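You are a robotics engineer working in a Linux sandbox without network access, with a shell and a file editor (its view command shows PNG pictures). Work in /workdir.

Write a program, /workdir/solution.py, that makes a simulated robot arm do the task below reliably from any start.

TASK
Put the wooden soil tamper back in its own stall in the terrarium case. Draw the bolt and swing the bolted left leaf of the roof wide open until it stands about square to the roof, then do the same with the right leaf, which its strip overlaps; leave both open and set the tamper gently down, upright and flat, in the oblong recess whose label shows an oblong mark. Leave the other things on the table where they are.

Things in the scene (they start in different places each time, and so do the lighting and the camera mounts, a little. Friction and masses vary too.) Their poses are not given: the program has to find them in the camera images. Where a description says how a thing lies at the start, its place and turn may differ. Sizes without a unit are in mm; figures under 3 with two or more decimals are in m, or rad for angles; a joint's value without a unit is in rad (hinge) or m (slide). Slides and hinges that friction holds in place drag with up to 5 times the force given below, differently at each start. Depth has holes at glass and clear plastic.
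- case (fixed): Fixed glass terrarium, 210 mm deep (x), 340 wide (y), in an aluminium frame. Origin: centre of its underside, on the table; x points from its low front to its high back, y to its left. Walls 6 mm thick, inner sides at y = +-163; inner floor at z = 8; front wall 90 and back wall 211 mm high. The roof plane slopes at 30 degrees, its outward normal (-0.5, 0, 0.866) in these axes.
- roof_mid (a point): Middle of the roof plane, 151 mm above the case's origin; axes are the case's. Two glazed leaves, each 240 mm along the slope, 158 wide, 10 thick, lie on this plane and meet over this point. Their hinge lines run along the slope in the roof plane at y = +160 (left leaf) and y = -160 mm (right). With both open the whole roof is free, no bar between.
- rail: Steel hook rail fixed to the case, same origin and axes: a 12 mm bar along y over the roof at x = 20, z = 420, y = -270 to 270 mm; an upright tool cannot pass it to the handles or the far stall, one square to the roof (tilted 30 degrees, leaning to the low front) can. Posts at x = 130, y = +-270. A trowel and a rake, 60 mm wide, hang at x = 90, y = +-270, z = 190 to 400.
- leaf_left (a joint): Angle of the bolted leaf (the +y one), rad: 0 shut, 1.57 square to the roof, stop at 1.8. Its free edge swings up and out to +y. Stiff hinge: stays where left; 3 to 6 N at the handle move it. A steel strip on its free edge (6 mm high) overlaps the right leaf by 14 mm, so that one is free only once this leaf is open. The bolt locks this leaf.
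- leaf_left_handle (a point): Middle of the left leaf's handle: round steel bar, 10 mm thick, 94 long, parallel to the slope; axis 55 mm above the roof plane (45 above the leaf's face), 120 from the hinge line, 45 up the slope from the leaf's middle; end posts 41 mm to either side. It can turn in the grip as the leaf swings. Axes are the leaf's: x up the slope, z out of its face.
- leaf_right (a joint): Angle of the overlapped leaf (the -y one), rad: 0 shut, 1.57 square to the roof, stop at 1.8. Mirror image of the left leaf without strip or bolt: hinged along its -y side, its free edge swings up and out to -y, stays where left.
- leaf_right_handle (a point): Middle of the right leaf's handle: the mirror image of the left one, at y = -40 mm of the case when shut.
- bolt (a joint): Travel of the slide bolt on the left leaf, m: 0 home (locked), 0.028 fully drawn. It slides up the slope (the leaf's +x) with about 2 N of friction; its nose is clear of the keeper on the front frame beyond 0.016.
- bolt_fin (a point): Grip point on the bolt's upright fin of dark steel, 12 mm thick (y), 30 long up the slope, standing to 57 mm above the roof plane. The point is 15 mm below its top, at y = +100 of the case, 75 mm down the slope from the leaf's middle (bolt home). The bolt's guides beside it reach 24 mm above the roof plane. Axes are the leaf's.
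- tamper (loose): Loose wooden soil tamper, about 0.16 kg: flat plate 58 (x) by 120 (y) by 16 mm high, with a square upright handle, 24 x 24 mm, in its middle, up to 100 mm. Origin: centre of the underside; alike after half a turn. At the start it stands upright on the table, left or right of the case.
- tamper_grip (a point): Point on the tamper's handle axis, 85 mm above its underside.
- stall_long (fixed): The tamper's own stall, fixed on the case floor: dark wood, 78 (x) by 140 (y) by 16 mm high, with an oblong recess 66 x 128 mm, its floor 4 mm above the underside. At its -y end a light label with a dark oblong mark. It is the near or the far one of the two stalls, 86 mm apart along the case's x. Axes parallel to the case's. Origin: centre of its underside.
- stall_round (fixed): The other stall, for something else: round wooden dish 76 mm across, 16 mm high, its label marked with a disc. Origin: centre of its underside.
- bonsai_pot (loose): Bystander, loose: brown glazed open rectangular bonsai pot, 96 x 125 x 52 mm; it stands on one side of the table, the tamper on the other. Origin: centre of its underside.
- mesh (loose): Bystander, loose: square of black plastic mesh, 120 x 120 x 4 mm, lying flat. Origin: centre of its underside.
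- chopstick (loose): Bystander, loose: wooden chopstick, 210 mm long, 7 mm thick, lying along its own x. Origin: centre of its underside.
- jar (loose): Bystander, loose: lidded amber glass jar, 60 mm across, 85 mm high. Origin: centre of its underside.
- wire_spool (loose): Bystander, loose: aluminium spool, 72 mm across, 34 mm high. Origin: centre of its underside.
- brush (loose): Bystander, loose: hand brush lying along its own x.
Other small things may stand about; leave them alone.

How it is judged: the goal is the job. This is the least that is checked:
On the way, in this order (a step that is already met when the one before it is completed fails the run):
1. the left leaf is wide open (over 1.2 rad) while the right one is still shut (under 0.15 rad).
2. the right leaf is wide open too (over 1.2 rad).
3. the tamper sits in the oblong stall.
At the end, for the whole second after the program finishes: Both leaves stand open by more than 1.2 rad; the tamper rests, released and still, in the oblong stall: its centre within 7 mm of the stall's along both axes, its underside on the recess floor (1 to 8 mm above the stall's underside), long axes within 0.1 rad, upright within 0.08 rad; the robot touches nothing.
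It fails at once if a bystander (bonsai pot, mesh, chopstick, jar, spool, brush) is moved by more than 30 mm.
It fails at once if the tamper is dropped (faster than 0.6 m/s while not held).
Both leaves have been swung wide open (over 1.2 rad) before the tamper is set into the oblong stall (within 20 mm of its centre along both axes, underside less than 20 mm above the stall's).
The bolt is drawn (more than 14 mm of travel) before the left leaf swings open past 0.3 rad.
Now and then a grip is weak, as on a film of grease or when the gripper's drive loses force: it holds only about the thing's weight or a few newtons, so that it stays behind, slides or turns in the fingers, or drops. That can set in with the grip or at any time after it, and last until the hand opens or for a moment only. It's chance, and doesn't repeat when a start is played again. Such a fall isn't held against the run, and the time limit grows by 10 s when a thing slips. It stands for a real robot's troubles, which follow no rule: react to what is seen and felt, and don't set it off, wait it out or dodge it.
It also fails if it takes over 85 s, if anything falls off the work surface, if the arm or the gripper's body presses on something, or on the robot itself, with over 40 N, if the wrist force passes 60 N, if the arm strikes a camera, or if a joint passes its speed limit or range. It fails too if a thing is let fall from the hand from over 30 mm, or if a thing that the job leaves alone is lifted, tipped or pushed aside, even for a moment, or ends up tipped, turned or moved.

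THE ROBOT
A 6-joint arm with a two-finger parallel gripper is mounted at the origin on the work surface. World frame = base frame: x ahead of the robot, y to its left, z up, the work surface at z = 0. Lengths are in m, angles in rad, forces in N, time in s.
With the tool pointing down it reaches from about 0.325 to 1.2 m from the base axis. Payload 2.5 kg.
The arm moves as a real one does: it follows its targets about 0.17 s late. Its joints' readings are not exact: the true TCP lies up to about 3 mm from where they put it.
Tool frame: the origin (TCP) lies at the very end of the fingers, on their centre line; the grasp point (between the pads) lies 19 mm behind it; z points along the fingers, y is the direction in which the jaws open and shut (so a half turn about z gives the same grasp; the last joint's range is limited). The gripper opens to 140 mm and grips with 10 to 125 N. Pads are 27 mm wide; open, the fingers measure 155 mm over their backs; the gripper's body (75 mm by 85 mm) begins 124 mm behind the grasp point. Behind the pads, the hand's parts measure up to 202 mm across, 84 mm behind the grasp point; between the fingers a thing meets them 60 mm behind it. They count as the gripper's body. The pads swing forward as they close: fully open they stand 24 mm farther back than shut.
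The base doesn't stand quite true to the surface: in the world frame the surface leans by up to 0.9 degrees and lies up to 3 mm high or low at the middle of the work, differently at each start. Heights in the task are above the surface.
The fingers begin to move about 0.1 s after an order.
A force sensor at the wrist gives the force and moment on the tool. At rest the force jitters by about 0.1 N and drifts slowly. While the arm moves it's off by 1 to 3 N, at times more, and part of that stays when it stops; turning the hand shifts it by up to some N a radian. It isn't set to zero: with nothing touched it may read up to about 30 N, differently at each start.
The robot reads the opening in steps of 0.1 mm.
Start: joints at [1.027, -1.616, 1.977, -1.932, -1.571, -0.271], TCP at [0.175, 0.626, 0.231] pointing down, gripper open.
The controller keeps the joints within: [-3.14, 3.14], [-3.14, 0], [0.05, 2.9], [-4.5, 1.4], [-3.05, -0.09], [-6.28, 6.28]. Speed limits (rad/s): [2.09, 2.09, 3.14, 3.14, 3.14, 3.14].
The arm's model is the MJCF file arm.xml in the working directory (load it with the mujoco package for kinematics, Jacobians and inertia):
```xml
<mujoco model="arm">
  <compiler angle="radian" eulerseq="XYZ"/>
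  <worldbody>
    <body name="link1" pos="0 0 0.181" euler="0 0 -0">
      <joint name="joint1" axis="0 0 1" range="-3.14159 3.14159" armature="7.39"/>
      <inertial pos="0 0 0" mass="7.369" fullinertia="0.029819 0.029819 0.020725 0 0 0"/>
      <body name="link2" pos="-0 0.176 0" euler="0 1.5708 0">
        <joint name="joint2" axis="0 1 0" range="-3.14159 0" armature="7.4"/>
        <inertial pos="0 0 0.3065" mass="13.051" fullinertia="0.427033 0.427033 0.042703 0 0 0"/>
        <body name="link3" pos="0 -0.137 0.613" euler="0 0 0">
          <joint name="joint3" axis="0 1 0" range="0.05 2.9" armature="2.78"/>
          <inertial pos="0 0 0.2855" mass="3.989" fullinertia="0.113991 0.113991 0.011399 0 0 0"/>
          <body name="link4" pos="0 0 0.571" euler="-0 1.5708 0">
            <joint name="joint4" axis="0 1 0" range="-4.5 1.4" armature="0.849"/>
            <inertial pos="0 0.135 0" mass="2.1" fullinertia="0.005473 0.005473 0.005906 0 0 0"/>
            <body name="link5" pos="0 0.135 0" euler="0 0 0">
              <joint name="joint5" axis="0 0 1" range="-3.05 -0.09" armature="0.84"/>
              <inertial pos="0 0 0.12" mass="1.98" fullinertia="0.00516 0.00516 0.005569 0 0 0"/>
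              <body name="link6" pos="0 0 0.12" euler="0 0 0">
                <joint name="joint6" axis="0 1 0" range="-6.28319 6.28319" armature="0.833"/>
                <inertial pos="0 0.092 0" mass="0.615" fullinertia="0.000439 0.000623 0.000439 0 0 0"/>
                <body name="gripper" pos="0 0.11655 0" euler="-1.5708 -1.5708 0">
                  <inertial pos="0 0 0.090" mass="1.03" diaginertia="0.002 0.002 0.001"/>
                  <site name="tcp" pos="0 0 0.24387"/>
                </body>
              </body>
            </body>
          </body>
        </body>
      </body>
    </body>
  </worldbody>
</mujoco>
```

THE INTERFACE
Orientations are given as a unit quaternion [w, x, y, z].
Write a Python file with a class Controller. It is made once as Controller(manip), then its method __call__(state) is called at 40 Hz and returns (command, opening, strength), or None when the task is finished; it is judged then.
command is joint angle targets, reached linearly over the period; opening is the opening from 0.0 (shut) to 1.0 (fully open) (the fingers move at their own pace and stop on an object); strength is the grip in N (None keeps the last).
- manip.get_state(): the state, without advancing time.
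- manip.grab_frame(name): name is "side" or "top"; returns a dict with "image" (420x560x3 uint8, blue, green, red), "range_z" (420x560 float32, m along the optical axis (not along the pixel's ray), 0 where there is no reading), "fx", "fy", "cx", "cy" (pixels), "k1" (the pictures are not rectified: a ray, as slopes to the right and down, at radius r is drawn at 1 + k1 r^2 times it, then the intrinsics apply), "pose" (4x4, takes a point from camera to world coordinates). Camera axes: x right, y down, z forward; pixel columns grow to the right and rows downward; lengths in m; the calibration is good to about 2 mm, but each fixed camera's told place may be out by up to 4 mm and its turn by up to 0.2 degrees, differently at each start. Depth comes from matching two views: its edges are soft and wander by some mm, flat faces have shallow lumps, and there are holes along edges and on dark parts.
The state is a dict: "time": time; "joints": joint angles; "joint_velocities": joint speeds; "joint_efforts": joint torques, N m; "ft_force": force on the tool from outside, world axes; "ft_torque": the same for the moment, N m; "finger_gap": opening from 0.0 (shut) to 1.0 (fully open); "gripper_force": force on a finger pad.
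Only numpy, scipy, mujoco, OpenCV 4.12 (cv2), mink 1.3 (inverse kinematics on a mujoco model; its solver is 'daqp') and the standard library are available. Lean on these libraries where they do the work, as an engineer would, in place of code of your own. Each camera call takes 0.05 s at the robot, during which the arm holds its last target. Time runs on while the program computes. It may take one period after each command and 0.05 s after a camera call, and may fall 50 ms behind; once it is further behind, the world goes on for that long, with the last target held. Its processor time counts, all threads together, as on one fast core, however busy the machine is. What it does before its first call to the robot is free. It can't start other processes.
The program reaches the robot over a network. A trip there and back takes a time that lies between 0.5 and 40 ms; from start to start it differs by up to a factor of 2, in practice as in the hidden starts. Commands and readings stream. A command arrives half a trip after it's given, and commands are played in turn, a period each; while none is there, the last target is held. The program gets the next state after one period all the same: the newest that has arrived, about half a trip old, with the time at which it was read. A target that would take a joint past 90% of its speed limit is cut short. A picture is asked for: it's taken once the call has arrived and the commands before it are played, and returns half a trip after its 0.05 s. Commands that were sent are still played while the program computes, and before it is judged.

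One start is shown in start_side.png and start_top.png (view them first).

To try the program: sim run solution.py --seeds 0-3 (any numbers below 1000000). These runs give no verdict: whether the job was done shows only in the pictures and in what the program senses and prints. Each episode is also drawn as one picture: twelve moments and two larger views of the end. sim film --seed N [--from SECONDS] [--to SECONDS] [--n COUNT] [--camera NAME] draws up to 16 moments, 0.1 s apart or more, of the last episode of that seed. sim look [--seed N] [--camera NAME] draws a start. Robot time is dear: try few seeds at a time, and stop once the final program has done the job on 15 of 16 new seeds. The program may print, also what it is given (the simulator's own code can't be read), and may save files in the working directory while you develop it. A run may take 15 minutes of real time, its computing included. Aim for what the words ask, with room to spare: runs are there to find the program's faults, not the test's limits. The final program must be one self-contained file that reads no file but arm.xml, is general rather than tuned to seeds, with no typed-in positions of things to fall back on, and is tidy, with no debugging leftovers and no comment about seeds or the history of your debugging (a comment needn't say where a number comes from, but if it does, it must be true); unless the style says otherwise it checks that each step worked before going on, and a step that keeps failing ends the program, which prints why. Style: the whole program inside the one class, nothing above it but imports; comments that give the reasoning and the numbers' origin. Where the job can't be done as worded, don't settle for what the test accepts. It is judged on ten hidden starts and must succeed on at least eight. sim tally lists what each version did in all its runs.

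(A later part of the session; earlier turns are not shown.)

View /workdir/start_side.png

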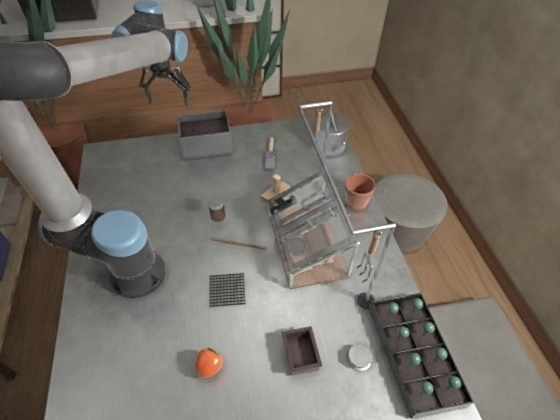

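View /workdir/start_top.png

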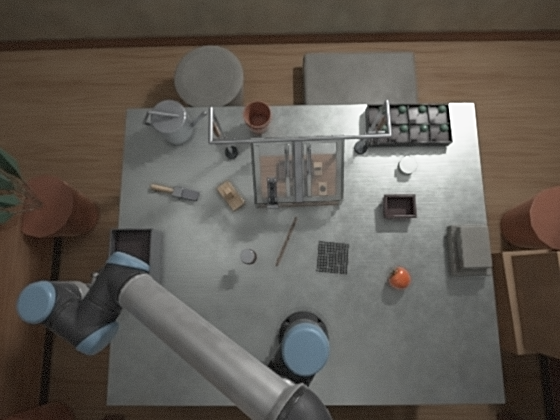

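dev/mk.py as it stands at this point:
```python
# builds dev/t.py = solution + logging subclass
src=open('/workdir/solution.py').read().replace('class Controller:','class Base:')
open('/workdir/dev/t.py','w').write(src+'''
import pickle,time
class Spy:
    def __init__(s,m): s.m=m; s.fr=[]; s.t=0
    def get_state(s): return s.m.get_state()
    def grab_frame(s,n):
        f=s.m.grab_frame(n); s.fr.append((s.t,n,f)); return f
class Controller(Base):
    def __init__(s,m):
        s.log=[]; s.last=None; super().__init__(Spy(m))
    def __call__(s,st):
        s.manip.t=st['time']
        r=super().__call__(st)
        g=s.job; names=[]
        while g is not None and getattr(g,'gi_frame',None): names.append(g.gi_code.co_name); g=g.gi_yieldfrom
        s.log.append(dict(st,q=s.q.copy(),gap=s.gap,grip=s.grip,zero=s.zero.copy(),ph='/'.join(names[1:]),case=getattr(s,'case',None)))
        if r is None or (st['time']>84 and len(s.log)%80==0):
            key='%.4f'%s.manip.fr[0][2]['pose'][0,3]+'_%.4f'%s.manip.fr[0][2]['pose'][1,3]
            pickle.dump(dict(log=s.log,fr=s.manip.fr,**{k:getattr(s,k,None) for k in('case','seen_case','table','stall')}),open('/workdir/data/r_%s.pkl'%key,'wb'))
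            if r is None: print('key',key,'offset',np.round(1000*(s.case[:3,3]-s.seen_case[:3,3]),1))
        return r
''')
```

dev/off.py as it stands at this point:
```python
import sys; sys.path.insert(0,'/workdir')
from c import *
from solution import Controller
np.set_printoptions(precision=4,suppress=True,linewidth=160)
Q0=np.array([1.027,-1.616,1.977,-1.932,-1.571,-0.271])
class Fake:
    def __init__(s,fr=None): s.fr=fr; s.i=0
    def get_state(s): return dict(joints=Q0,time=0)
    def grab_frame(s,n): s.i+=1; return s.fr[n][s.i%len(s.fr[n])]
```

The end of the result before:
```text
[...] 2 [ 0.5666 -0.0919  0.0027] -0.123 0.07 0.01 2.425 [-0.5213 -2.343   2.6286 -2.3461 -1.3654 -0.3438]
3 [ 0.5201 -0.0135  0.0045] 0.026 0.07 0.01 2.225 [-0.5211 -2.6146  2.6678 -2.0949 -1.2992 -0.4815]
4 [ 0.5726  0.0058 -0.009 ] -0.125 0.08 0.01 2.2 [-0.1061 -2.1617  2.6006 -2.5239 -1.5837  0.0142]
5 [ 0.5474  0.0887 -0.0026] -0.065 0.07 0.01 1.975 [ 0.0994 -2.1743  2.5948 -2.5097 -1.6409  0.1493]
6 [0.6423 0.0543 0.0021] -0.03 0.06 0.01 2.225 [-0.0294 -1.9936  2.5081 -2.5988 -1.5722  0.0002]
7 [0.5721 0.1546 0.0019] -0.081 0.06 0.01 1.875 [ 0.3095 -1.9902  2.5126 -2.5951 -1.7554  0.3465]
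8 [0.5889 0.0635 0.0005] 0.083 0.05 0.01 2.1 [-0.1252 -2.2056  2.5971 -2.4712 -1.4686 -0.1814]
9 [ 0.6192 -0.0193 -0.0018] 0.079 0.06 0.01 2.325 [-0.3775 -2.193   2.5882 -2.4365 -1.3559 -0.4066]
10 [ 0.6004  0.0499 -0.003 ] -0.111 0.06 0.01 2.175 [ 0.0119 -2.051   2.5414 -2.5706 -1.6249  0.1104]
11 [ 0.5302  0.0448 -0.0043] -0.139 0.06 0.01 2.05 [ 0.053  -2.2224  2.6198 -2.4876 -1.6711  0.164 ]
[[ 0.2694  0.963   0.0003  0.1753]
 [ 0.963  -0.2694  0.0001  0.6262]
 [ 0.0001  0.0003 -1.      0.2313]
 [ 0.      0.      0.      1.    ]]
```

```bash
cd /workdir; python dev/mk.py; time sim run dev/t.py --seeds 0; ls pics
```

```text
seed 0: ran (32.82 s)
  peaks (forces smoothed over 0.04 s; joint_speed as a share of its limit): {'wrist_N': 51.04, 'joint_speed': 0.51}
  printed:
    key 0.2534_0.0385 offset [-2.6 -0.3 -2.2]
seed 0 drawn, picture: /workdir/pics/film_13_0.png
1 run
a.png
b.png
film_13_0.png
look_1.png

real	0m57.791s
user	0m0.045s
sys	0m0.000s
```

View /workdir/pics/film_13_0.png

```bash
cd /workdir; python -c "import matplotlib" ; cat > dev/p.py <<'E'
from off import *
k,t0,t1,step=sys.argv[1],float(sys.argv[2]),float(sys.argv[3]),int(sys.argv[4])
R=pickle.load(open(glob.glob(f'data/r_{k}*.pkl')[0],'rb')); c=Controller(Fake()); c.case=R['case']; F=c.roof() if len(sys.argv)<6 else c.case
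np.set_printoptions(precision=1,suppress=True,linewidth=200,formatter={'float':'{:6.1f}'.format})
for l in R['log'][::step]:
    if t0<=l['time']<=t1:
        T=c.fk(l['joints']); p=c.local(F,T[:3,3])*1000; d=c.local(F,c.fk(l['q'])[:3,3])*1000-p
        print('%.2f'%l['time'],p,d,(l['ft_force']-l['zero'][:3])@F[:3,:3],(l['ft_torque']-l['zero'][3:])@F[:3,:3]*100,'%.1f %.0f'%(l['finger_gap']*140,l['gripper_force']),l['ph'])
E
python dev/p.py 0.2534 2.5 24 4
```

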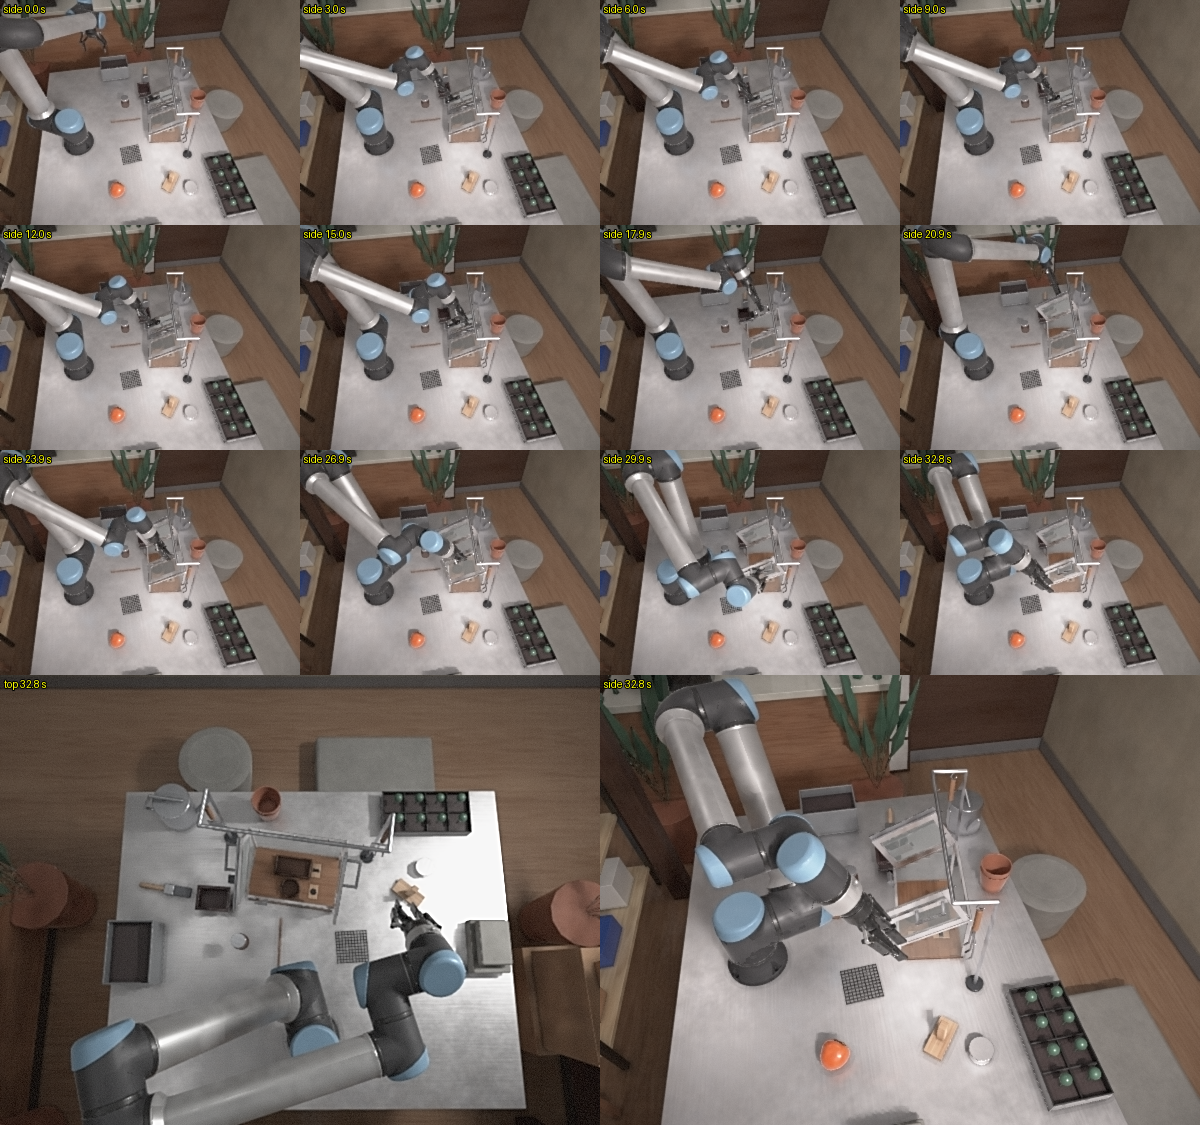

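```text
2.57 [ -71.8  101.0   70.7] [   0.0   -0.3   -1.1] [  -1.9    7.9  -18.0] [   7.8  129.5    5.9] 0.0 0 draw_bolt/touch/settle
2.67 [ -71.8  100.8   69.9] [   0.0   -0.1   -0.3] [  -2.0    8.2  -17.9] [   8.2  128.9    4.6] 0.0 0 draw_bolt/touch/settle
2.77 [ -71.7  100.8   69.8] [  -0.0   -0.0   -0.1] [  -2.0    8.5  -18.1] [   8.4  129.7    5.9] 0.0 0 draw_bolt/touch/settle
2.87 [ -71.8  100.7   69.7] [  -0.0   -0.0   -0.6] [  -0.1   -0.3    0.3] [  -0.5   -0.1   -0.9] 0.0 0 draw_bolt/touch
2.97 [ -71.7  100.7   69.5] [  -0.0   -0.0   -1.7] [   0.2   -0.1    0.6] [   0.4    0.3   -0.7] 0.0 0 draw_bolt/touch
3.07 [ -71.7  100.7   68.8] [  -0.0   -0.0   -2.1] [   0.2   -0.1    0.1] [   1.1   -1.2    0.0] 0.0 0 draw_bolt/touch
3.17 [ -71.7  100.7   67.7] [  -0.0   -0.0   -2.3] [  -0.4   -0.3   -0.1] [  -0.2    0.6   -1.1] 0.0 0 draw_bolt/touch
3.27 [ -71.7  100.7   66.6] [  -0.0   -0.0   -2.3] [   0.3   -0.2    0.3] [   0.2    0.2   -0.4] 0.0 0 draw_bolt/touch
3.37 [ -71.8  100.7   65.4] [  -0.0   -0.0   -2.3] [  -0.1   -0.7    0.4] [  -0.8    1.1   -1.4] 0.0 0 draw_bolt/touch
3.47 [ -71.8  100.7   64.2] [  -0.0   -0.0   -2.3] [  -0.4   -0.0    0.4] [   1.6    1.4   -0.8] 0.0 0 draw_bolt/touch
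3.57 [ -71.8  100.7   63.0] [  -0.0    0.0   -2.3] [  -0.2   -0.4    0.4] [   1.3    1.0   -0.1] 0.0 0 draw_bolt/touch
3.67 [ -71.7  100.7   61.8] [  -0.0    0.0   -2.3] [  -0.2   -0.3    0.1] [   0.7    2.4   -0.5] 0.0 0 draw_bolt/touch
3.77 [ -71.8  100.7   60.6] [  -0.0   -0.0   -2.3] [  -0.1   -0.3    0.2] [   0.0    1.0    0.2] 0.0 0 draw_bolt/touch
3.87 [ -71.8  100.7   59.4] [   0.0   -0.0   -2.3] [  -0.1   -0.4    0.1] [   0.1    0.6   -0.3] 0.0 0 draw_bolt/touch
3.97 [ -71.8  100.7   58.2] [  -0.0   -0.0   -2.3] [  -0.3   -0.3    0.2] [   0.7   -0.1   -0.2] 0.0 0 draw_bolt/touch
4.07 [ -71.7  100.7   57.0] [  -0.0   -0.0    0.5] [  -5.2   -0.9   13.7] [ -32.7  182.3   -0.6] 0.0 6 draw_bolt/move
4.17 [ -71.1  100.8   56.7] [  -0.7   -0.1    1.2] [  -7.3   -3.5   26.6] [-118.0  244.1   -2.6] 0.0 13 draw_bolt/move
4.27 [ -71.3  100.9   57.4] [  -0.5   -0.2    1.5] [   0.0   -0.3   -0.1] [   0.6    2.9    0.1] 20.2 0 draw_bolt/move
4.37 [ -71.7  100.8   58.0] [  -0.0   -0.0    1.7] [  -0.4   -0.2   -0.1] [   0.0    0.5    0.2] 39.7 0 draw_bolt/move
4.47 [ -71.8  100.7   58.9] [  -0.0   -0.0    1.1] [  -0.4   -0.1   -0.2] [  -0.8    0.8   -0.6] 39.9 0 draw_bolt/jaws/wait
4.57 [ -71.7  100.7   59.6] [  -0.0   -0.0    0.4] [   0.1   -0.3    0.0] [   0.6    0.2    0.5] 39.9 0 draw_bolt/jaws/wait
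4.67 [ -71.7  100.7   59.9] [  -0.0   -0.0    0.1] [  -0.2   -0.6   -0.1] [  -0.4    0.8   -0.5] 39.9 0 draw_bolt/jaws
4.77 [ -71.8  100.7   60.0] [  -0.0   -0.0    0.0] [  -0.3   -0.4    0.1] [  -0.4    0.4    0.1] 39.9 0 draw_bolt/jaws
4.87 [ -71.8  100.7   60.0] [   0.0    0.0   -0.4] [  -0.1   -0.3    0.3] [   0.5   -0.2   -0.7] 39.9 0 draw_bolt/move
4.97 [ -71.7  100.7   59.9] [   0.0    0.0   -3.5] [   0.0   -0.3    0.4] [  -0.2    1.4   -0.2] 39.9 0 draw_bolt/move
5.07 [ -71.7  100.8   58.7] [   0.0    0.0   -9.2] [  -0.1   -0.5    0.3] [  -0.1    0.5   -0.5] 39.9 0 draw_bolt/move
5.17 [ -71.5  100.8   54.9] [  -0.1   -0.0  -14.1] [  -0.5   -1.3    0.6] [   0.5   -0.9   -0.3] 39.9 0 draw_bolt/move
5.27 [ -71.5  100.8   48.2] [  -0.2   -0.1  -13.5] [   0.5   -0.8    0.2] [   0.2   -1.2   -0.5] 39.9 0 draw_bolt/move
5.37 [ -71.6  100.8   40.9] [  -0.1   -0.0   -8.7] [   0.1   -0.2    0.1] [   0.9    0.5    0.0] 39.9 0 draw_bolt/move
5.47 [ -71.8  100.7   35.7] [   0.0    0.0   -3.7] [  -0.2   -0.3   -0.0] [   0.8    0.2    0.2] 39.9 0 draw_bolt/clasp/settle/wait
5.57 [ -71.9  100.7   33.1] [   0.1    0.0   -1.1] [  -0.1   -0.5    0.1] [   0.4    0.6   -0.1] 39.9 0 draw_bolt/clasp/settle/wait
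5.67 [ -71.8  100.7   32.4] [   0.0    0.0   -0.4] [   0.2   -0.2    0.3] [   0.4    0.1   -0.5] 39.9 0 draw_bolt/clasp/settle
5.77 [ -71.8  100.7   32.1] [   0.0    0.0   -0.1] [  -0.1   -0.3   -0.0] [  -0.3    0.1   -0.5] 39.9 0 draw_bolt/clasp/settle
5.87 [ -71.8  100.7   32.0] [   0.0    0.0   -0.0] [  -0.1    0.1    0.3] [  -0.4    0.4    0.2] 39.9 0 draw_bolt/clasp
5.97 [ -71.8  100.7   32.0] [  -0.0    0.0   -0.0] [  -0.0   -0.1    0.2] [   0.5    0.2   -0.5] 32.1 0 draw_bolt/clasp
6.07 [ -71.8  100.4   32.0] [   0.0    0.1    0.0] [  -2.4   -8.8    8.2] [-310.3   63.7   12.7] 11.5 14 draw_bolt/clasp
6.17 [ -71.8  100.3   32.0] [   0.0   -0.5    0.0] [  -2.7   -6.4    7.0] [-217.8   78.2   14.8] 11.5 14 draw_bolt/clasp
6.27 [ -71.8  100.2   32.0] [   0.0   -0.7   -0.0] [  -2.2   -2.5    5.2] [ -69.0   62.8   17.3] 11.5 14 draw_bolt/clasp
6.37 [ -71.8  100.0   32.1] [   0.0   -0.4   -0.1] [  -1.7    2.1    3.3] [  78.2   45.1   19.1] 11.5 13 draw_bolt/clasp
6.47 [ -71.8   99.9   32.1] [   0.0   -0.0   -0.1] [  -1.3    4.1    2.5] [ 142.2   34.1   19.2] 11.5 13 draw_bolt/clasp
6.57 [ -71.8  100.0   32.1] [   0.0    0.3   -0.1] [  -1.6    2.7    2.6] [ 101.6   42.4   18.2] 11.5 13 draw_bolt/clasp
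6.67 [ -71.8  100.1   32.1] [   0.0    0.3   -0.1] [  -2.0    0.2    4.2] [  13.4   59.6   17.6] 11.5 14 draw_bolt/clasp
6.77 [ -71.8  100.2   32.0] [   0.0    0.1   -0.0] [  -2.3   -1.9    5.4] [ -58.0   71.3   15.6] 11.5 14 draw_bolt/clasp
6.87 [ -71.8  100.2   32.0] [   0.0   -0.1   -0.0] [  -2.6   -2.1    5.7] [ -70.6   74.2   16.6] 11.5 14 draw_bolt/clasp
6.97 [ -71.8  100.1   32.0] [   0.0   -0.2   -0.0] [  -2.3   -1.5    4.9] [ -43.9   59.7   17.8] 11.5 14 draw_bolt/clasp
7.07 [ -71.8  100.0   32.0] [   0.0   -0.2   -0.0] [  -1.8    0.4    4.0] [  16.1   51.4   18.8] 11.5 13 draw_bolt/clasp
7.17 [ -71.8  100.0   32.1] [   0.0   -0.1   -0.1] [  -4.7    0.5   11.8] [  14.8  152.4   18.7] 9.7 57 draw_bolt/clasp/wait
7.27 [ -71.8  100.0   32.1] [   0.0   -0.1   -0.1] [  -4.5    0.5   10.2] [  14.4  134.9   18.7] 9.7 57 draw_bolt/clasp/wait
7.37 [ -71.8  100.0   32.1] [   0.0   -0.1   -0.1] [  -4.3    0.4   10.0] [   7.0  132.6   17.7] 9.7 57 draw_bolt/touch/settle/wait
7.47 [ -71.8  100.0   32.1] [   0.0   -0.1   -0.1] [  -4.1   -0.1   10.1] [   0.0  132.6   18.0] 9.7 57 draw_bolt/touch/settle/wait
7.57 [ -71.8  100.0   32.1] [   0.0   -0.1   -0.1] [  -4.1    0.0   10.2] [   0.2  132.6   18.2] 9.7 57 draw_bolt/touch/settle
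7.67 [ -71.8  100.0   32.1] [   0.0   -0.1   -0.1] [  -0.2    0.0   -0.3] [  -0.0    0.2   -0.4] 9.7 57 draw_bolt/touch
7.77 [ -71.8  100.0   32.1] [   2.0   -0.1   -0.1] [  -0.3   -0.1    0.2] [  -1.1   11.3   -0.5] 9.7 57 draw_bolt/touch
7.87 [ -71.4  100.0   32.0] [   3.6   -0.1   -0.0] [  -3.8   -0.2    5.5] [  -1.8  125.6   -0.2] 9.7 58 draw_bolt/touch
7.97 [ -69.8  100.0   32.0] [   4.1   -0.1   -0.0] [  -3.9   -0.2    4.9] [   3.4  124.7   -0.3] 9.7 58 draw_bolt/touch
8.07 [ -68.0  100.0   32.0] [   4.2   -0.2   -0.0] [  -3.9    0.2    4.8] [   6.2  123.1   -0.3] 9.7 58 draw_bolt/touch
8.17 [ -66.0  100.0   32.0] [   4.3   -0.2   -0.0] [  -4.0   -0.0    4.8] [   9.9  124.5    0.4] 9.7 58 draw_bolt/touch
8.27 [ -64.0  100.0   32.0] [   4.3   -0.2   -0.0] [  -3.9    0.2    4.5] [  11.4  124.2    0.9] 9.7 58 draw_bolt/touch
8.37 [ -62.0  100.1   32.0] [   4.3   -0.2   -0.0] [  -3.9   -0.3    4.2] [  14.0  124.4    0.8] 9.7 58 draw_bolt/touch
8.47 [ -60.1  100.1   32.0] [   4.3   -0.2   -0.0] [  -4.0    0.1    4.3] [  17.7  124.2    1.3] 9.7 58 draw_bolt/touch
8.57 [ -58.1  100.1   32.0] [   4.3   -0.2   -0.0] [  -3.7    0.5    3.7] [  21.7  123.9    1.3] 9.7 58 draw_bolt/touch
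8.67 [ -56.1  100.1   32.0] [   4.3   -0.2   -0.0] [  -4.1    0.1    3.5] [  24.6  126.6    1.5] 9.7 58 draw_bolt/touch
8.77 [ -54.1  100.1   32.0] [   4.3   -0.2   -0.0] [  -3.6    0.6    3.2] [  27.8  124.5    2.0] 9.7 58 draw_bolt/touch
8.87 [ -52.1  100.1   32.0] [   4.3   -0.2   -0.0] [  -4.2    0.7    3.4] [  31.7  125.1    1.8] 9.7 58 draw_bolt/touch
8.97 [ -50.1  100.1   32.0] [   4.3   -0.2   -0.0] [  -3.9    0.2    3.8] [  32.9  125.4    2.4] 9.7 58 draw_bolt/touch
9.07 [ -48.1  100.1   32.0] [   4.3   -0.2   -0.0] [  -4.2    0.3    3.3] [  36.1  125.2    2.8] 9.7 58 draw_bolt/touch
9.17 [ -46.1  100.1   32.0] [   4.3   -0.2   -0.0] [  -3.7    0.9    3.1] [  41.0  124.8    2.2] 9.7 58 draw_bolt/touch
9.27 [ -45.6  100.1   31.6] [  -0.7   -0.2    0.4] [ -27.5   -1.5   33.1] [ -38.9  928.9   -2.3] 9.7 61 draw_bolt/jaws/wait
9.37 [ -45.6  100.0   31.8] [  -0.7   -0.2    0.2] [   4.4   -0.1  -10.4] [  -2.8 -137.8  -17.8] 17.7 0 draw_bolt/jaws/wait
9.47 [ -45.7   99.9   32.0] [  -0.6   -0.0   -0.0] [   3.9   -0.2  -10.2] [  -0.2 -130.9  -17.3] 30.0 0 draw_bolt/jaws
9.57 [ -46.1   99.9   32.0] [  -0.2   -0.0   -0.0] [   4.0   -0.1  -10.1] [  -0.4 -131.4  -18.0] 30.0 0 draw_bolt/move
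9.67 [ -46.2   99.9   32.0] [  -0.9    0.0    0.1] [   3.7   -0.3  -10.1] [  -1.0 -131.7  -17.1] 30.0 0 draw_bolt/move
9.77 [ -46.5   99.9   32.0] [  -4.8    0.0    0.5] [   4.0   -0.1   -9.9] [  -2.0 -135.6  -17.5] 30.0 0 draw_bolt/move
9.87 [ -48.2   99.9   32.2] [ -10.7    0.1    1.1] [   4.3   -0.2  -10.2] [  -0.3 -139.9  -18.2] 30.0 0 draw_bolt/move
9.97 [ -52.7   99.9   32.7] [ -15.9    0.1    1.6] [   3.6   -0.2  -10.2] [  -1.2 -139.2  -18.0] 30.0 0 draw_bolt/move
10.07 [ -60.3  100.0   33.5] [ -17.0    0.1    1.8] [   4.3    0.3  -10.5] [   0.2 -137.3  -18.6] 30.0 0 draw_bolt/move
10.17 [ -69.1  100.0   34.4] [ -13.7   -0.0    1.4] [   3.4    0.6  -10.1] [  -0.3 -130.1  -17.6] 30.0 0 draw_bolt/move
10.27 [ -76.7  100.0   35.2] [  -8.0   -0.0    0.8] [   3.1   -0.2  -10.1] [  -1.2 -125.9  -18.4] 30.0 0 draw_bolt/move
10.37 [ -81.7  100.0   35.7] [  -3.1   -0.0    0.3] [   3.5   -0.3  -10.0] [   0.2 -125.3  -17.4] 30.0 0 draw_bolt/jaws/wait
10.47 [ -83.8  100.0   35.9] [  -0.9   -0.0    0.1] [   4.2    0.5  -10.2] [   1.0 -129.0  -17.7] 27.6 0 draw_bolt/jaws/wait
10.57 [ -84.5  100.0   36.0] [  -0.3   -0.0    0.0] [   3.9   -0.1  -10.1] [  -0.2 -131.7  -17.9] 3.5 0 draw_bolt/jaws
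10.67 [ -84.7  100.0   36.0] [  -0.1   -0.0    0.0] [   4.2    0.1  -10.1] [  -1.1 -132.2  -17.9] 0.0 0 draw_bolt/jaws
10.77 [ -84.7  100.0   36.0] [  -0.0   -0.0    0.0] [   4.1    0.2   -9.9] [   0.0 -133.4  -17.8] 0.0 0 draw_bolt/touch/settle/wait
10.87 [ -84.7  100.0   36.0] [  -0.0   -0.0    0.0] [   4.2    0.1  -10.1] [   0.6 -132.8  -17.7] 0.0 0 draw_bolt/touch/settle/wait
10.97 [ -84.8  100.0   36.0] [  -0.0   -0.0    0.0] [   4.1    0.2   -9.9] [   0.1 -132.7  -18.8] 0.0 0 draw_bolt/touch/settle
11.07 [ -84.8  100.0   36.0] [   0.3    0.0   -0.0] [   0.0    0.1   -0.0] [   1.2    0.3    0.7] 0.0 0 draw_bolt/touch
11.17 [ -84.7  100.0   36.0] [   1.5    0.0    0.0] [  -0.3   -0.1    0.1] [  -0.3    1.6    1.1] 0.0 0 draw_bolt/touch
11.27 [ -84.1  100.0   36.0] [   2.1    0.0    0.0] [  -0.2   -0.1    0.1] [  -0.3    2.6    0.2] 0.0 0 draw_bolt/touch
11.37 [ -83.1  100.0   36.0] [   2.3    0.0    0.0] [  -0.5   -0.2    0.1] [  -0.9    2.1    0.3] 0.0 0 draw_bolt/touch
11.47 [ -82.0  100.0   36.0] [   2.3   -0.0    0.0] [  -0.6   -0.2   -0.3] [  -1.1    1.3   -0.1] 0.0 0 draw_bolt/touch
11.57 [ -80.8  100.0   36.0] [   2.3    0.0    0.0] [  -0.3    0.1   -0.1] [   0.0    0.8    0.3] 0.0 0 draw_bolt/touch
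11.67 [ -79.6  100.0   36.0] [   2.3   -0.0   -0.0] [  -0.2   -0.4    0.2] [   0.0   -0.0    0.4] 0.0 0 draw_bolt/touch
11.77 [ -78.4  100.0   36.0] [   2.3   -0.0    0.0] [  -0.2   -0.4   -0.1] [  -0.3    0.9    1.1] 0.0 0 draw_bolt/touch
11.87 [ -77.2  100.0   36.0] [   2.3   -0.0   -0.0] [  -0.4   -0.4    0.1] [  -0.6    0.9    0.9] 0.0 0 draw_bolt/touch
11.97 [ -76.0  100.0   36.0] [   2.3    0.0   -0.0] [  -0.2   -0.0   -0.3] [  -0.8    0.2    0.4] 0.0 0 draw_bolt/touch
12.07 [ -75.6  100.0   35.8] [   3.1    0.0    0.2] [ -11.5   -0.9   11.2] [ -16.7  386.9   -0.5] 0.0 6 draw_bolt/touch
12.17 [ -75.4  100.0   35.5] [  -0.7   -0.0    0.7] [ -21.3   -1.4   21.8] [ -41.5  698.1   -0.3] 0.0 11 draw_bolt/move
12.27 [ -75.7  100.0   35.7] [  -1.1   -0.0    2.5] [  -5.9   -0.4    3.9] [  -0.8  182.0    1.1] -0.0 3 draw_bolt/move
12.37 [ -76.1  100.0   36.7] [  -2.2    0.0    5.1] [   0.0    0.1   -0.3] [   0.5   -2.0    0.5] -0.0 0 draw_bolt/move
12.47 [ -77.1  100.0   38.9] [  -2.5    0.0    6.0] [  -0.2    0.4   -0.1] [  -0.3   -0.8    0.6] -0.0 0 draw_bolt/move
12.57 [ -78.4  100.0   42.0] [  -1.6   -0.0    4.0] [  -0.2    0.5   -0.1] [  -0.4    1.3   -0.0] -0.0 0 draw_bolt/move
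12.67 [ -79.3  100.0   44.5] [  -0.6   -0.0    2.2] [  -0.5   -0.4    0.1] [  -0.9    2.1    0.3] -0.0 0 move
12.77 [ -79.8  100.0   45.7] [   1.0    0.1    8.7] [  -0.1   -0.1   -0.3] [   0.1    2.1    0.9] -0.0 0 move
12.87 [ -79.7  100.0   48.6] [   2.9    0.2   21.2] [  -0.4   -0.4   -1.1] [  -1.4    2.6    0.2] -0.0 0 move
12.97 [ -78.6  100.0   57.6] [   3.1    0.0   27.2] [   0.6   -0.4   -0.5] [  -0.3    2.2    0.2] -0.0 0 move
13.07 [ -76.8  100.1   71.1] [   1.7   -0.1   19.6] [   0.4    0.4   -0.1] [  -0.0   -0.7    0.1] -0.0 0 move
13.17 [ -75.3  100.2   82.9] [   0.4   -0.2    8.1] [  -0.1   -0.1    1.6] [  -0.1    0.1    0.3] -0.0 0 swing/move
13.27 [ -74.8  100.1   88.5] [   2.7   -1.5    2.2] [  -0.6   -0.0    0.4] [  -1.8    1.5    1.4] 2.3 0 swing/move
13.37 [ -74.1   99.6   90.2] [  10.8   -5.3   -0.2] [  -0.9    0.2    0.2] [   2.3    9.8    0.1] 26.5 0 swing/move
13.47 [ -70.0   97.6   90.3] [  21.9  -10.6   -1.6] [  -1.4    0.5    0.5] [   5.9   14.8    0.1] 39.9 0 swing/move
13.57 [ -60.4   93.0   89.6] [  30.1  -15.0   -2.4] [  -1.6    0.5    0.1] [   5.2   13.6    0.1] 39.9 0 swing/move
13.67 [ -46.0   86.0   88.5] [  33.5  -16.9   -2.7] [  -0.3    0.3   -0.1] [   3.7    6.6   -0.1] 39.9 0 swing/move
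13.77 [ -29.2   77.8   87.1] [  34.5  -17.6   -2.8] [  -0.2   -0.2    1.1] [   0.0    2.4    0.9] 39.9 0 swing/move
13.87 [ -11.6   69.0   85.7] [  34.4  -17.6   -3.2] [  -0.8   -0.2    0.5] [   0.5    2.4    0.9] 39.9 0 swing/move
13.97 [   6.1   60.1   84.2] [  30.3  -15.6   -7.6] [  -0.2   -0.3    1.5] [  -1.4   -0.9    1.0] 39.9 0 swing/move
14.07 [  22.7   51.9   81.3] [  21.1  -11.1  -17.4] [   0.8    0.2    1.3] [  -5.7   -8.5   -0.5] 39.9 0 swing/move
14.17 [  35.3   45.6   74.2] [  10.0   -5.6  -26.7] [   1.0   -0.1    1.7] [  -7.4  -13.6   -0.0] 39.9 0 swing/move
14.27 [  42.2   42.0   61.6] [   2.9   -2.0  -25.8] [   0.4   -1.4    0.3] [  -5.6  -10.1    0.7] 39.9 0 swing/move
14.37 [  44.4   40.6   47.7] [   0.6   -0.6  -16.4] [  -0.1   -0.3   -0.4] [  -2.8   -3.1    1.5] 39.9 0 swing/move
14.47 [  44.7   40.1   37.7] [   0.3   -0.1   -6.7] [   0.3   -0.2   -0.7] [  -0.5   -0.0    0.6] 39.9 0 swing/clasp/settle/wait
14.57 [  44.7   40.0   33.0] [   0.3    0.0   -2.0] [   0.0   -0.5   -0.2] [  -1.5    1.2    1.4] 39.9 0 swing/clasp/settle/wait
14.67 [  44.9   40.0   31.6] [   0.1    0.0   -0.6] [  -0.1   -0.3   -0.1] [  -0.4    1.8    0.7] 39.9 0 swing/clasp/settle
14.77 [  44.9   40.0   31.1] [   0.1    0.0   -0.1] [  -0.0   -0.0   -0.1] [  -0.5    0.3    0.7] 39.9 0 swing/clasp/settle
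14.87 [  45.0   40.0   31.0] [   0.0    0.0   -0.0] [  -0.1    0.1    0.1] [  -0.6    0.2   -0.4] 39.9 0 swing/clasp
14.97 [  45.0   40.0   31.0] [   0.0   -0.0   -0.0] [   0.1   -0.1    0.2] [  -0.4    0.3    0.9] 37.6 0 swing/clasp
15.07 [  45.0   40.0   31.0] [   0.0   -0.0   -0.0] [  -0.1    0.1    0.0] [  -0.2    0.0    0.1] 13.6 0 swing/clasp
15.17 [  45.0   40.2   31.0] [  -0.0    0.1   -0.0] [  -0.7    2.2    1.8] [  73.4   20.6    6.3] 9.3 13 swing/clasp
15.27 [  45.0   40.3   31.0] [   0.0    0.2   -0.0] [  -0.9    0.5    2.6] [  18.6   35.5    6.2] 9.3 13 swing/clasp
15.37 [  45.0   40.3   31.0] [   0.0    0.1   -0.0] [  -1.5   -0.9    3.1] [ -36.8   46.4    6.8] 9.3 13 swing/clasp
15.47 [  45.0   40.3   31.0] [  -0.0   -0.1   -0.0] [  -1.4   -1.7    3.3] [ -54.4   50.5    7.2] 9.3 13 swing/clasp
15.57 [  45.0   40.3   31.0] [  -0.0   -0.1   -0.0] [  -1.2   -0.9    3.0] [ -33.0   44.2    7.8] 9.3 13 swing/clasp
15.67 [  45.0   40.2   31.0] [  -0.0   -0.1   -0.0] [  -0.9    0.2    2.1] [   8.4   30.8    7.8] 9.3 13 swing/clasp
15.77 [  45.1   40.2   31.2] [  -0.1   -0.1   -0.2] [  -4.3   -0.0   11.2] [   3.7  152.4   15.4] 6.7 74 swing/clasp/wait
15.87 [  45.1   40.2   31.2] [  -0.1   -0.1   -0.2] [  -4.1    0.5   10.0] [   9.8  140.5   15.9] 6.7 74 swing/clasp/wait
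15.97 [  45.1   40.2   31.2] [  -0.1   -0.1   -0.1] [  -4.0    0.5    9.8] [  11.6  139.4   15.9] 6.7 74 swing
16.07 [  45.1   40.2   31.2] [  -0.1    0.0    0.4] [  -3.8    0.3    9.2] [  11.1  131.4   15.1] 6.7 74 swing
16.17 [  45.0   40.2   31.3] [  -0.1    0.4    1.4] [  -0.3    0.4    0.9] [  19.7   15.0   15.7] 6.7 73 swing
16.27 [  44.9   40.4   31.8] [   0.1    1.0    2.8] [   3.4    0.6   -7.1] [  34.2 -105.7   15.3] 6.7 72 swing
16.37 [  44.9   40.8   32.9] [   0.1    1.6    4.1] [   3.4    0.2   -7.2] [  25.2 -110.7   14.5] 6.7 72 swing
16.47 [  44.9   41.5   34.8] [   0.1    2.3    5.3] [   3.3   -0.0   -7.4] [   4.7 -113.5   14.2] 6.7 72 swing
16.57 [  44.9   42.5   37.2] [   0.1    3.0    6.4] [   3.5   -0.4   -7.8] [ -20.2 -114.9   15.4] 6.7 72 swing
16.67 [  44.9   43.8   40.2] [   0.1    3.8    7.5] [   3.6   -1.4   -7.8] [ -50.9 -117.7   15.5] 6.7 72 swing
16.77 [  44.9   45.4   43.8] [   0.2    4.7    8.4] [   3.4   -2.6   -8.3] [ -79.0 -121.7   15.1] 6.7 72 swing
16.87 [  44.9   47.5   47.8] [   0.2    5.6    9.2] [   4.3   -3.5   -8.9] [-108.8 -125.9   14.8] 6.7 72 swing
16.97 [  44.9   50.0   52.2] [   0.3    6.7    9.9] [   3.6   -4.9   -8.9] [-139.5 -125.6   13.9] 6.7 72 swing
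17.07 [  44.9   52.9   57.0] [   0.3    7.8   10.4] [   4.0   -6.2   -9.4] [-174.5 -126.7   13.4] 6.7 72 swing
17.17 [  44.9   56.4   62.0] [   0.4    8.9   10.7] [   3.3   -6.8   -7.6] [-209.7 -104.1   11.2] 6.7 71 swing
17.27 [  44.8   60.3   67.2] [   0.4   10.1   10.8] [   2.5   -8.4   -6.8] [-244.1  -74.2    5.8] 6.7 71 swing
17.37 [  44.8   64.8   72.5] [   0.4   11.2   10.7] [   1.3  -10.0   -5.6] [-293.8  -46.3   -2.2] 6.7 71 swing
17.47 [  44.8   69.8   77.7] [   0.5   12.4   10.4] [   0.3  -11.5   -3.1] [-346.7   -8.1  -13.8] 6.7 71 swing
17.57 [  44.7   75.4   82.9] [   0.5   13.4    9.9] [  -1.9  -12.1   -1.1] [-419.8   31.7  -27.7] 6.7 71 swing
17.67 [  44.7   81.4   87.8] [   0.5   14.3    9.4] [  -3.1  -14.6    3.6] [-488.3   82.8  -49.0] 6.7 71 swing
17.77 [  44.7   87.9   92.5] [   0.5   15.0    8.8] [  -4.4  -15.3    5.2] [-514.8  120.7  -70.5] 6.7 71 swing
17.87 [  44.6   94.8   96.9] [   0.5   15.5    7.9] [  -3.9  -13.7    4.9] [-468.5  124.5  -82.9] 6.7 71 swing
17.97 [  44.5  102.1  100.9] [   0.6   15.9    6.8] [  -3.6  -12.1    4.3] [-397.2  111.0  -89.1] 6.7 70 swing
18.07 [  44.5  109.6  104.4] [   0.6   16.1    5.6] [  -4.1  -11.1    3.7] [-357.2  113.3 -101.7] 6.7 70 swing
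18.17 [  44.4  117.2  107.3] [   0.5   16.1    4.5] [  -5.4  -11.2    5.7] [-365.8  141.4 -125.9] 6.7 70 swing
18.27 [  44.3  125.0  109.6] [   0.4   16.0    3.4] [  -6.2  -11.0    7.8] [-379.5  162.5 -150.9] 6.7 70 swing
18.37 [  44.3  132.6  111.4] [   0.4   15.6    2.5] [  -5.7  -10.3    9.5] [-366.0  164.0 -164.4] 6.7 70 swing
18.47 [  44.2  140.2  112.7] [   0.3   15.0    1.4] [  -5.6  -10.1    6.0] [-323.5  138.9 -163.5] 6.7 69 swing
18.57 [  44.1  147.6  113.5] [   0.3   14.3    0.4] [  -5.2   -9.3    6.5] [-289.7  120.6 -164.0] 6.7 69 swing
18.67 [  44.0  154.6  113.8] [   0.3   13.4   -0.4] [  -5.5   -9.3    6.9] [-307.7  120.8 -175.9] 6.7 69 swing
18.77 [  43.9  161.3  113.7] [   0.2   12.5   -1.0] [  -5.7   -8.7    9.2] [-305.8  131.8 -194.3] 6.7 69 swing
18.87 [  43.8  167.5  113.3] [   0.1   11.4   -1.4] [  -5.8   -7.4    8.8] [-288.1  120.1 -197.0] 6.7 69 swing
18.97 [  43.7  173.2  112.7] [   0.1   10.3   -1.7] [  -5.3   -7.2    8.1] [-258.5  100.0 -190.1] 6.7 68 swing
19.07 [  43.7  178.4  111.9] [   0.1    9.1   -1.9] [  -5.0   -7.1    8.4] [-240.5   83.7 -185.8] 6.7 68 swing
19.17 [  43.6  183.0  110.9] [   0.1    7.8   -2.0] [  -4.0   -6.9    8.1] [-232.4   68.5 -179.8] 6.7 68 swing
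19.27 [  43.6  186.9  110.0] [   0.1    6.6   -1.9] [  -4.5   -6.4    9.0] [-240.2   61.9 -179.3] 6.7 68 swing
19.37 [  43.5  190.3  109.1] [   0.0    5.3   -1.6] [  -4.1   -6.5    8.1] [-222.7   52.2 -176.2] 6.7 68 swing
19.47 [  43.5  193.0  108.3] [   0.1    4.1   -1.3] [  -3.2   -6.3    8.7] [-229.0   35.1 -166.0] 6.7 68 swing
19.57 [  43.4  195.1  107.6] [   0.1    2.8   -0.9] [  -2.5   -6.4    6.8] [-178.3   28.9 -162.0] 6.5 68 swing
19.67 [  43.4  196.5  107.2] [   0.1    1.6   -0.5] [  -2.6   -6.2    6.4] [-179.3   16.3 -150.7] 6.5 68 swing/wait
19.77 [  43.4  197.3  106.9] [   0.1    0.8   -0.2] [  -2.2   -6.4    6.3] [-166.8   15.7 -151.5] 6.5 68 swing/wait
19.87 [  43.4  197.6  106.8] [   0.2    0.5   -0.1] [  -2.2   -7.0    5.9] [-164.4   13.2 -149.5] 6.5 68 swing/wait
19.97 [  43.4  197.7  106.8] [   0.1    0.4   -0.1] [  -1.6   -6.9    5.6] [-152.9    3.6 -143.6] 6.5 68 swing/jaws/wait
20.07 [  43.4  197.7  106.8] [   0.1    0.4   -0.1] [  -1.8   -6.8    5.2] [-151.5    4.0 -143.4] 6.5 68 swing/jaws/wait
20.17 [  43.5  198.0  106.7] [   0.0    0.1   -0.0] [   0.2   -0.4    0.3] [ 190.4  -36.1  -89.1] 26.9 0 swing/jaws
20.27 [  43.6  198.1  106.7] [  -0.0    0.0   -0.0] [   0.1   -0.2    0.1] [ 190.0  -36.8  -89.8] 39.9 0 swing/jaws
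20.37 [  43.6  198.1  106.7] [   0.0    0.0    0.0] [   0.2   -0.5    0.3] [ 189.9  -36.0  -90.6] 39.9 0 swing/move
20.47 [  43.6  198.1  106.7] [   0.1    1.4    1.2] [   0.1   -0.7    0.1] [ 189.4  -35.5  -90.9] 39.9 0 swing/move
20.57 [  43.5  198.5  107.0] [   0.4    7.2    6.2] [   0.1   -0.8   -0.3] [ 189.7  -35.9  -90.3] 39.9 0 swing/move
20.67 [  43.6  201.1  109.2] [   0.9   15.6   13.7] [   0.1   -1.0   -1.2] [ 190.0  -35.3  -89.7] 39.9 0 swing/move
20.77 [  43.9  207.8  115.1] [   0.9   19.3   17.4] [  -0.7   -1.0   -0.6] [ 190.4  -35.3  -90.0] 39.9 0 swing/move
20.87 [  44.5  217.6  123.8] [   0.5   14.8   13.7] [   0.2   -0.2   -0.2] [ 190.2  -36.3  -90.0] 39.9 0 swing/move
20.97 [  45.0  226.2  131.6] [   0.0    7.2    6.8] [   0.4   -0.3   -0.1] [ 190.2  -37.1  -88.4] 39.9 0 swing/move
21.07 [  45.1  231.0  136.1] [  -0.2    2.4    2.9] [   0.3   -0.2    0.4] [ 189.6  -36.9  -89.3] 39.9 0 move
21.17 [  45.0  232.7  137.8] [  -0.7    0.5    5.2] [   0.3    0.2   -0.3] [ 197.9  -36.1  -89.8] 39.9 0 move
21.27 [  44.5  233.0  139.4] [  -1.6   -0.4   12.8] [   0.3    1.0   -1.7] [ 212.0  -33.4  -90.3] 39.9 0 move
21.37 [  43.2  232.7  144.1] [  -1.4    0.1   22.6] [  -0.0    1.5   -1.7] [ 210.6  -32.2  -83.1] 39.9 0 move
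21.47 [  41.2  231.7  153.3] [   0.8    2.2   30.1] [   0.2    0.6   -1.2] [ 177.5  -27.0  -72.6] 39.9 0 move
21.57 [  39.8  231.1  166.3] [   4.0   -1.5   33.0] [   0.0    1.7   -0.3] [ 121.8  -21.5  -54.1] 39.9 0 move
21.67 [  40.5  230.2  181.8] [   5.0  -18.1   26.8] [  -0.1    0.6    0.7] [  68.3  -14.0  -33.2] 39.9 0 move
21.77 [  42.9  222.8  196.4] [   3.0  -41.2   14.5] [   0.7    0.9    2.2] [  32.7   -7.6  -15.4] 39.9 0 move
21.87 [  45.1  204.2  205.6] [   0.8  -57.5    5.2] [   1.1    0.3    2.1] [  14.6   -4.0   -6.3] 39.9 0 move
21.97 [  46.2  175.9  209.3] [  -0.5  -62.1    1.5] [  -0.2    0.6    1.3] [   6.1   -0.5   -1.8] 39.9 0 move
22.07 [  46.5  143.8  210.3] [  -1.2  -52.5    0.6] [   1.3   -0.6    0.8] [  -7.9   -4.0   -0.9] 39.9 0 move
22.17 [  46.2  114.8  210.7] [  -1.2  -33.5    0.3] [  -0.4   -0.9   -0.1] [ -22.7   -2.1   -0.3] 39.9 0 move
22.27 [  45.8   94.7  211.0] [  -0.8  -14.7    0.0] [   0.5   -1.4    0.8] [ -25.4    0.5    0.6] 39.9 0 swing/move
22.37 [  45.3   84.8  211.0] [  -0.3   -6.0   -1.4] [  -0.1    0.1    0.3] [ -14.2    0.9    0.3] 39.9 0 swing/move
22.47 [  45.2   81.0  210.7] [  -0.1   -7.8   -7.1] [  -0.3    0.2    0.5] [   0.2    0.2   -0.1] 39.9 0 swing/move
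22.57 [  45.3   77.7  208.1] [  -0.1  -14.8  -15.9] [   0.3    0.5    1.3] [   7.0   -1.0   -0.4] 39.9 0 swing/move
22.67 [  45.4   71.3  201.3] [  -0.2  -21.7  -23.6] [   0.1    0.6    1.2] [   8.9    0.7    0.0] 39.9 0 swing/move
22.77 [  45.5   61.1  190.1] [  -0.2  -25.1  -27.1] [   0.3    0.2    1.4] [   7.2   -0.9   -1.0] 39.9 0 swing/move
22.87 [  45.5   48.7  176.5] [  -0.2  -26.2  -28.2] [   0.7    1.5   -0.3] [   3.2   -0.6    0.3] 39.9 0 swing/move
22.97 [  45.5   35.5  162.0] [  -0.2  -26.5  -28.4] [  -1.1   -0.2    0.5] [   0.1   -0.8    0.4] 39.9 0 swing/move
23.07 [  45.5   22.0  147.4] [  -0.2  -26.6  -28.5] [  -0.1    0.0    1.7] [   0.1   -0.8   -0.8] 39.9 0 swing/move
23.17 [  45.5    8.4  132.7] [  -0.2  -26.6  -28.5] [  -0.7    0.6    0.6] [   0.5    0.2   -0.1] 39.9 0 swing/move
23.27 [  45.5   -5.1  118.0] [  -0.2  -24.9  -29.2] [  -0.2   -0.3    0.5] [  -1.0    0.5    0.7] 39.9 0 swing/move
23.37 [  45.6  -18.2  103.2] [  -0.2  -19.2  -31.4] [   0.6    0.4    0.7] [  -4.9    0.6   -0.2] 39.9 0 swing/move
23.47 [  45.7  -28.9   87.4] [  -0.3  -11.0  -34.0] [   0.0   -1.5    0.4] [  -8.8    0.0   -0.2] 39.9 0 swing/move
23.57 [  45.9  -35.8   70.3] [  -0.7   -4.3  -31.1] [   0.8   -0.5   -0.3] [ -10.5    0.4   -0.9] 39.9 0 swing/move
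23.67 [  45.6  -38.8   53.6] [  -0.5   -1.2  -21.3] [  -1.4   -0.2   -0.0] [  -4.7   -0.3   -0.3] 39.9 0 swing/move
23.77 [  45.1  -39.7   41.0] [  -0.1   -0.3  -10.0] [   0.1    0.5   -0.2] [  -3.0    0.4   -0.5] 39.9 0 swing/move
23.87 [  44.8  -39.9   34.3] [   0.2   -0.1   -3.3] [  -0.1    0.1   -0.4] [  -1.1    0.6   -0.3] 39.9 0 swing/clasp/settle/wait
23.97 [  44.8  -40.0   31.9] [   0.2   -0.0   -0.9] [  -0.0    0.1   -0.2] [  -0.7    0.4    0.0] 39.9 0 swing/clasp/settle/wait
Traceback (most recent call last):
  File "<string>", line 1, in <module>
    import matplotlib
ModuleNotFoundError: No module named 'matplotlib'
```

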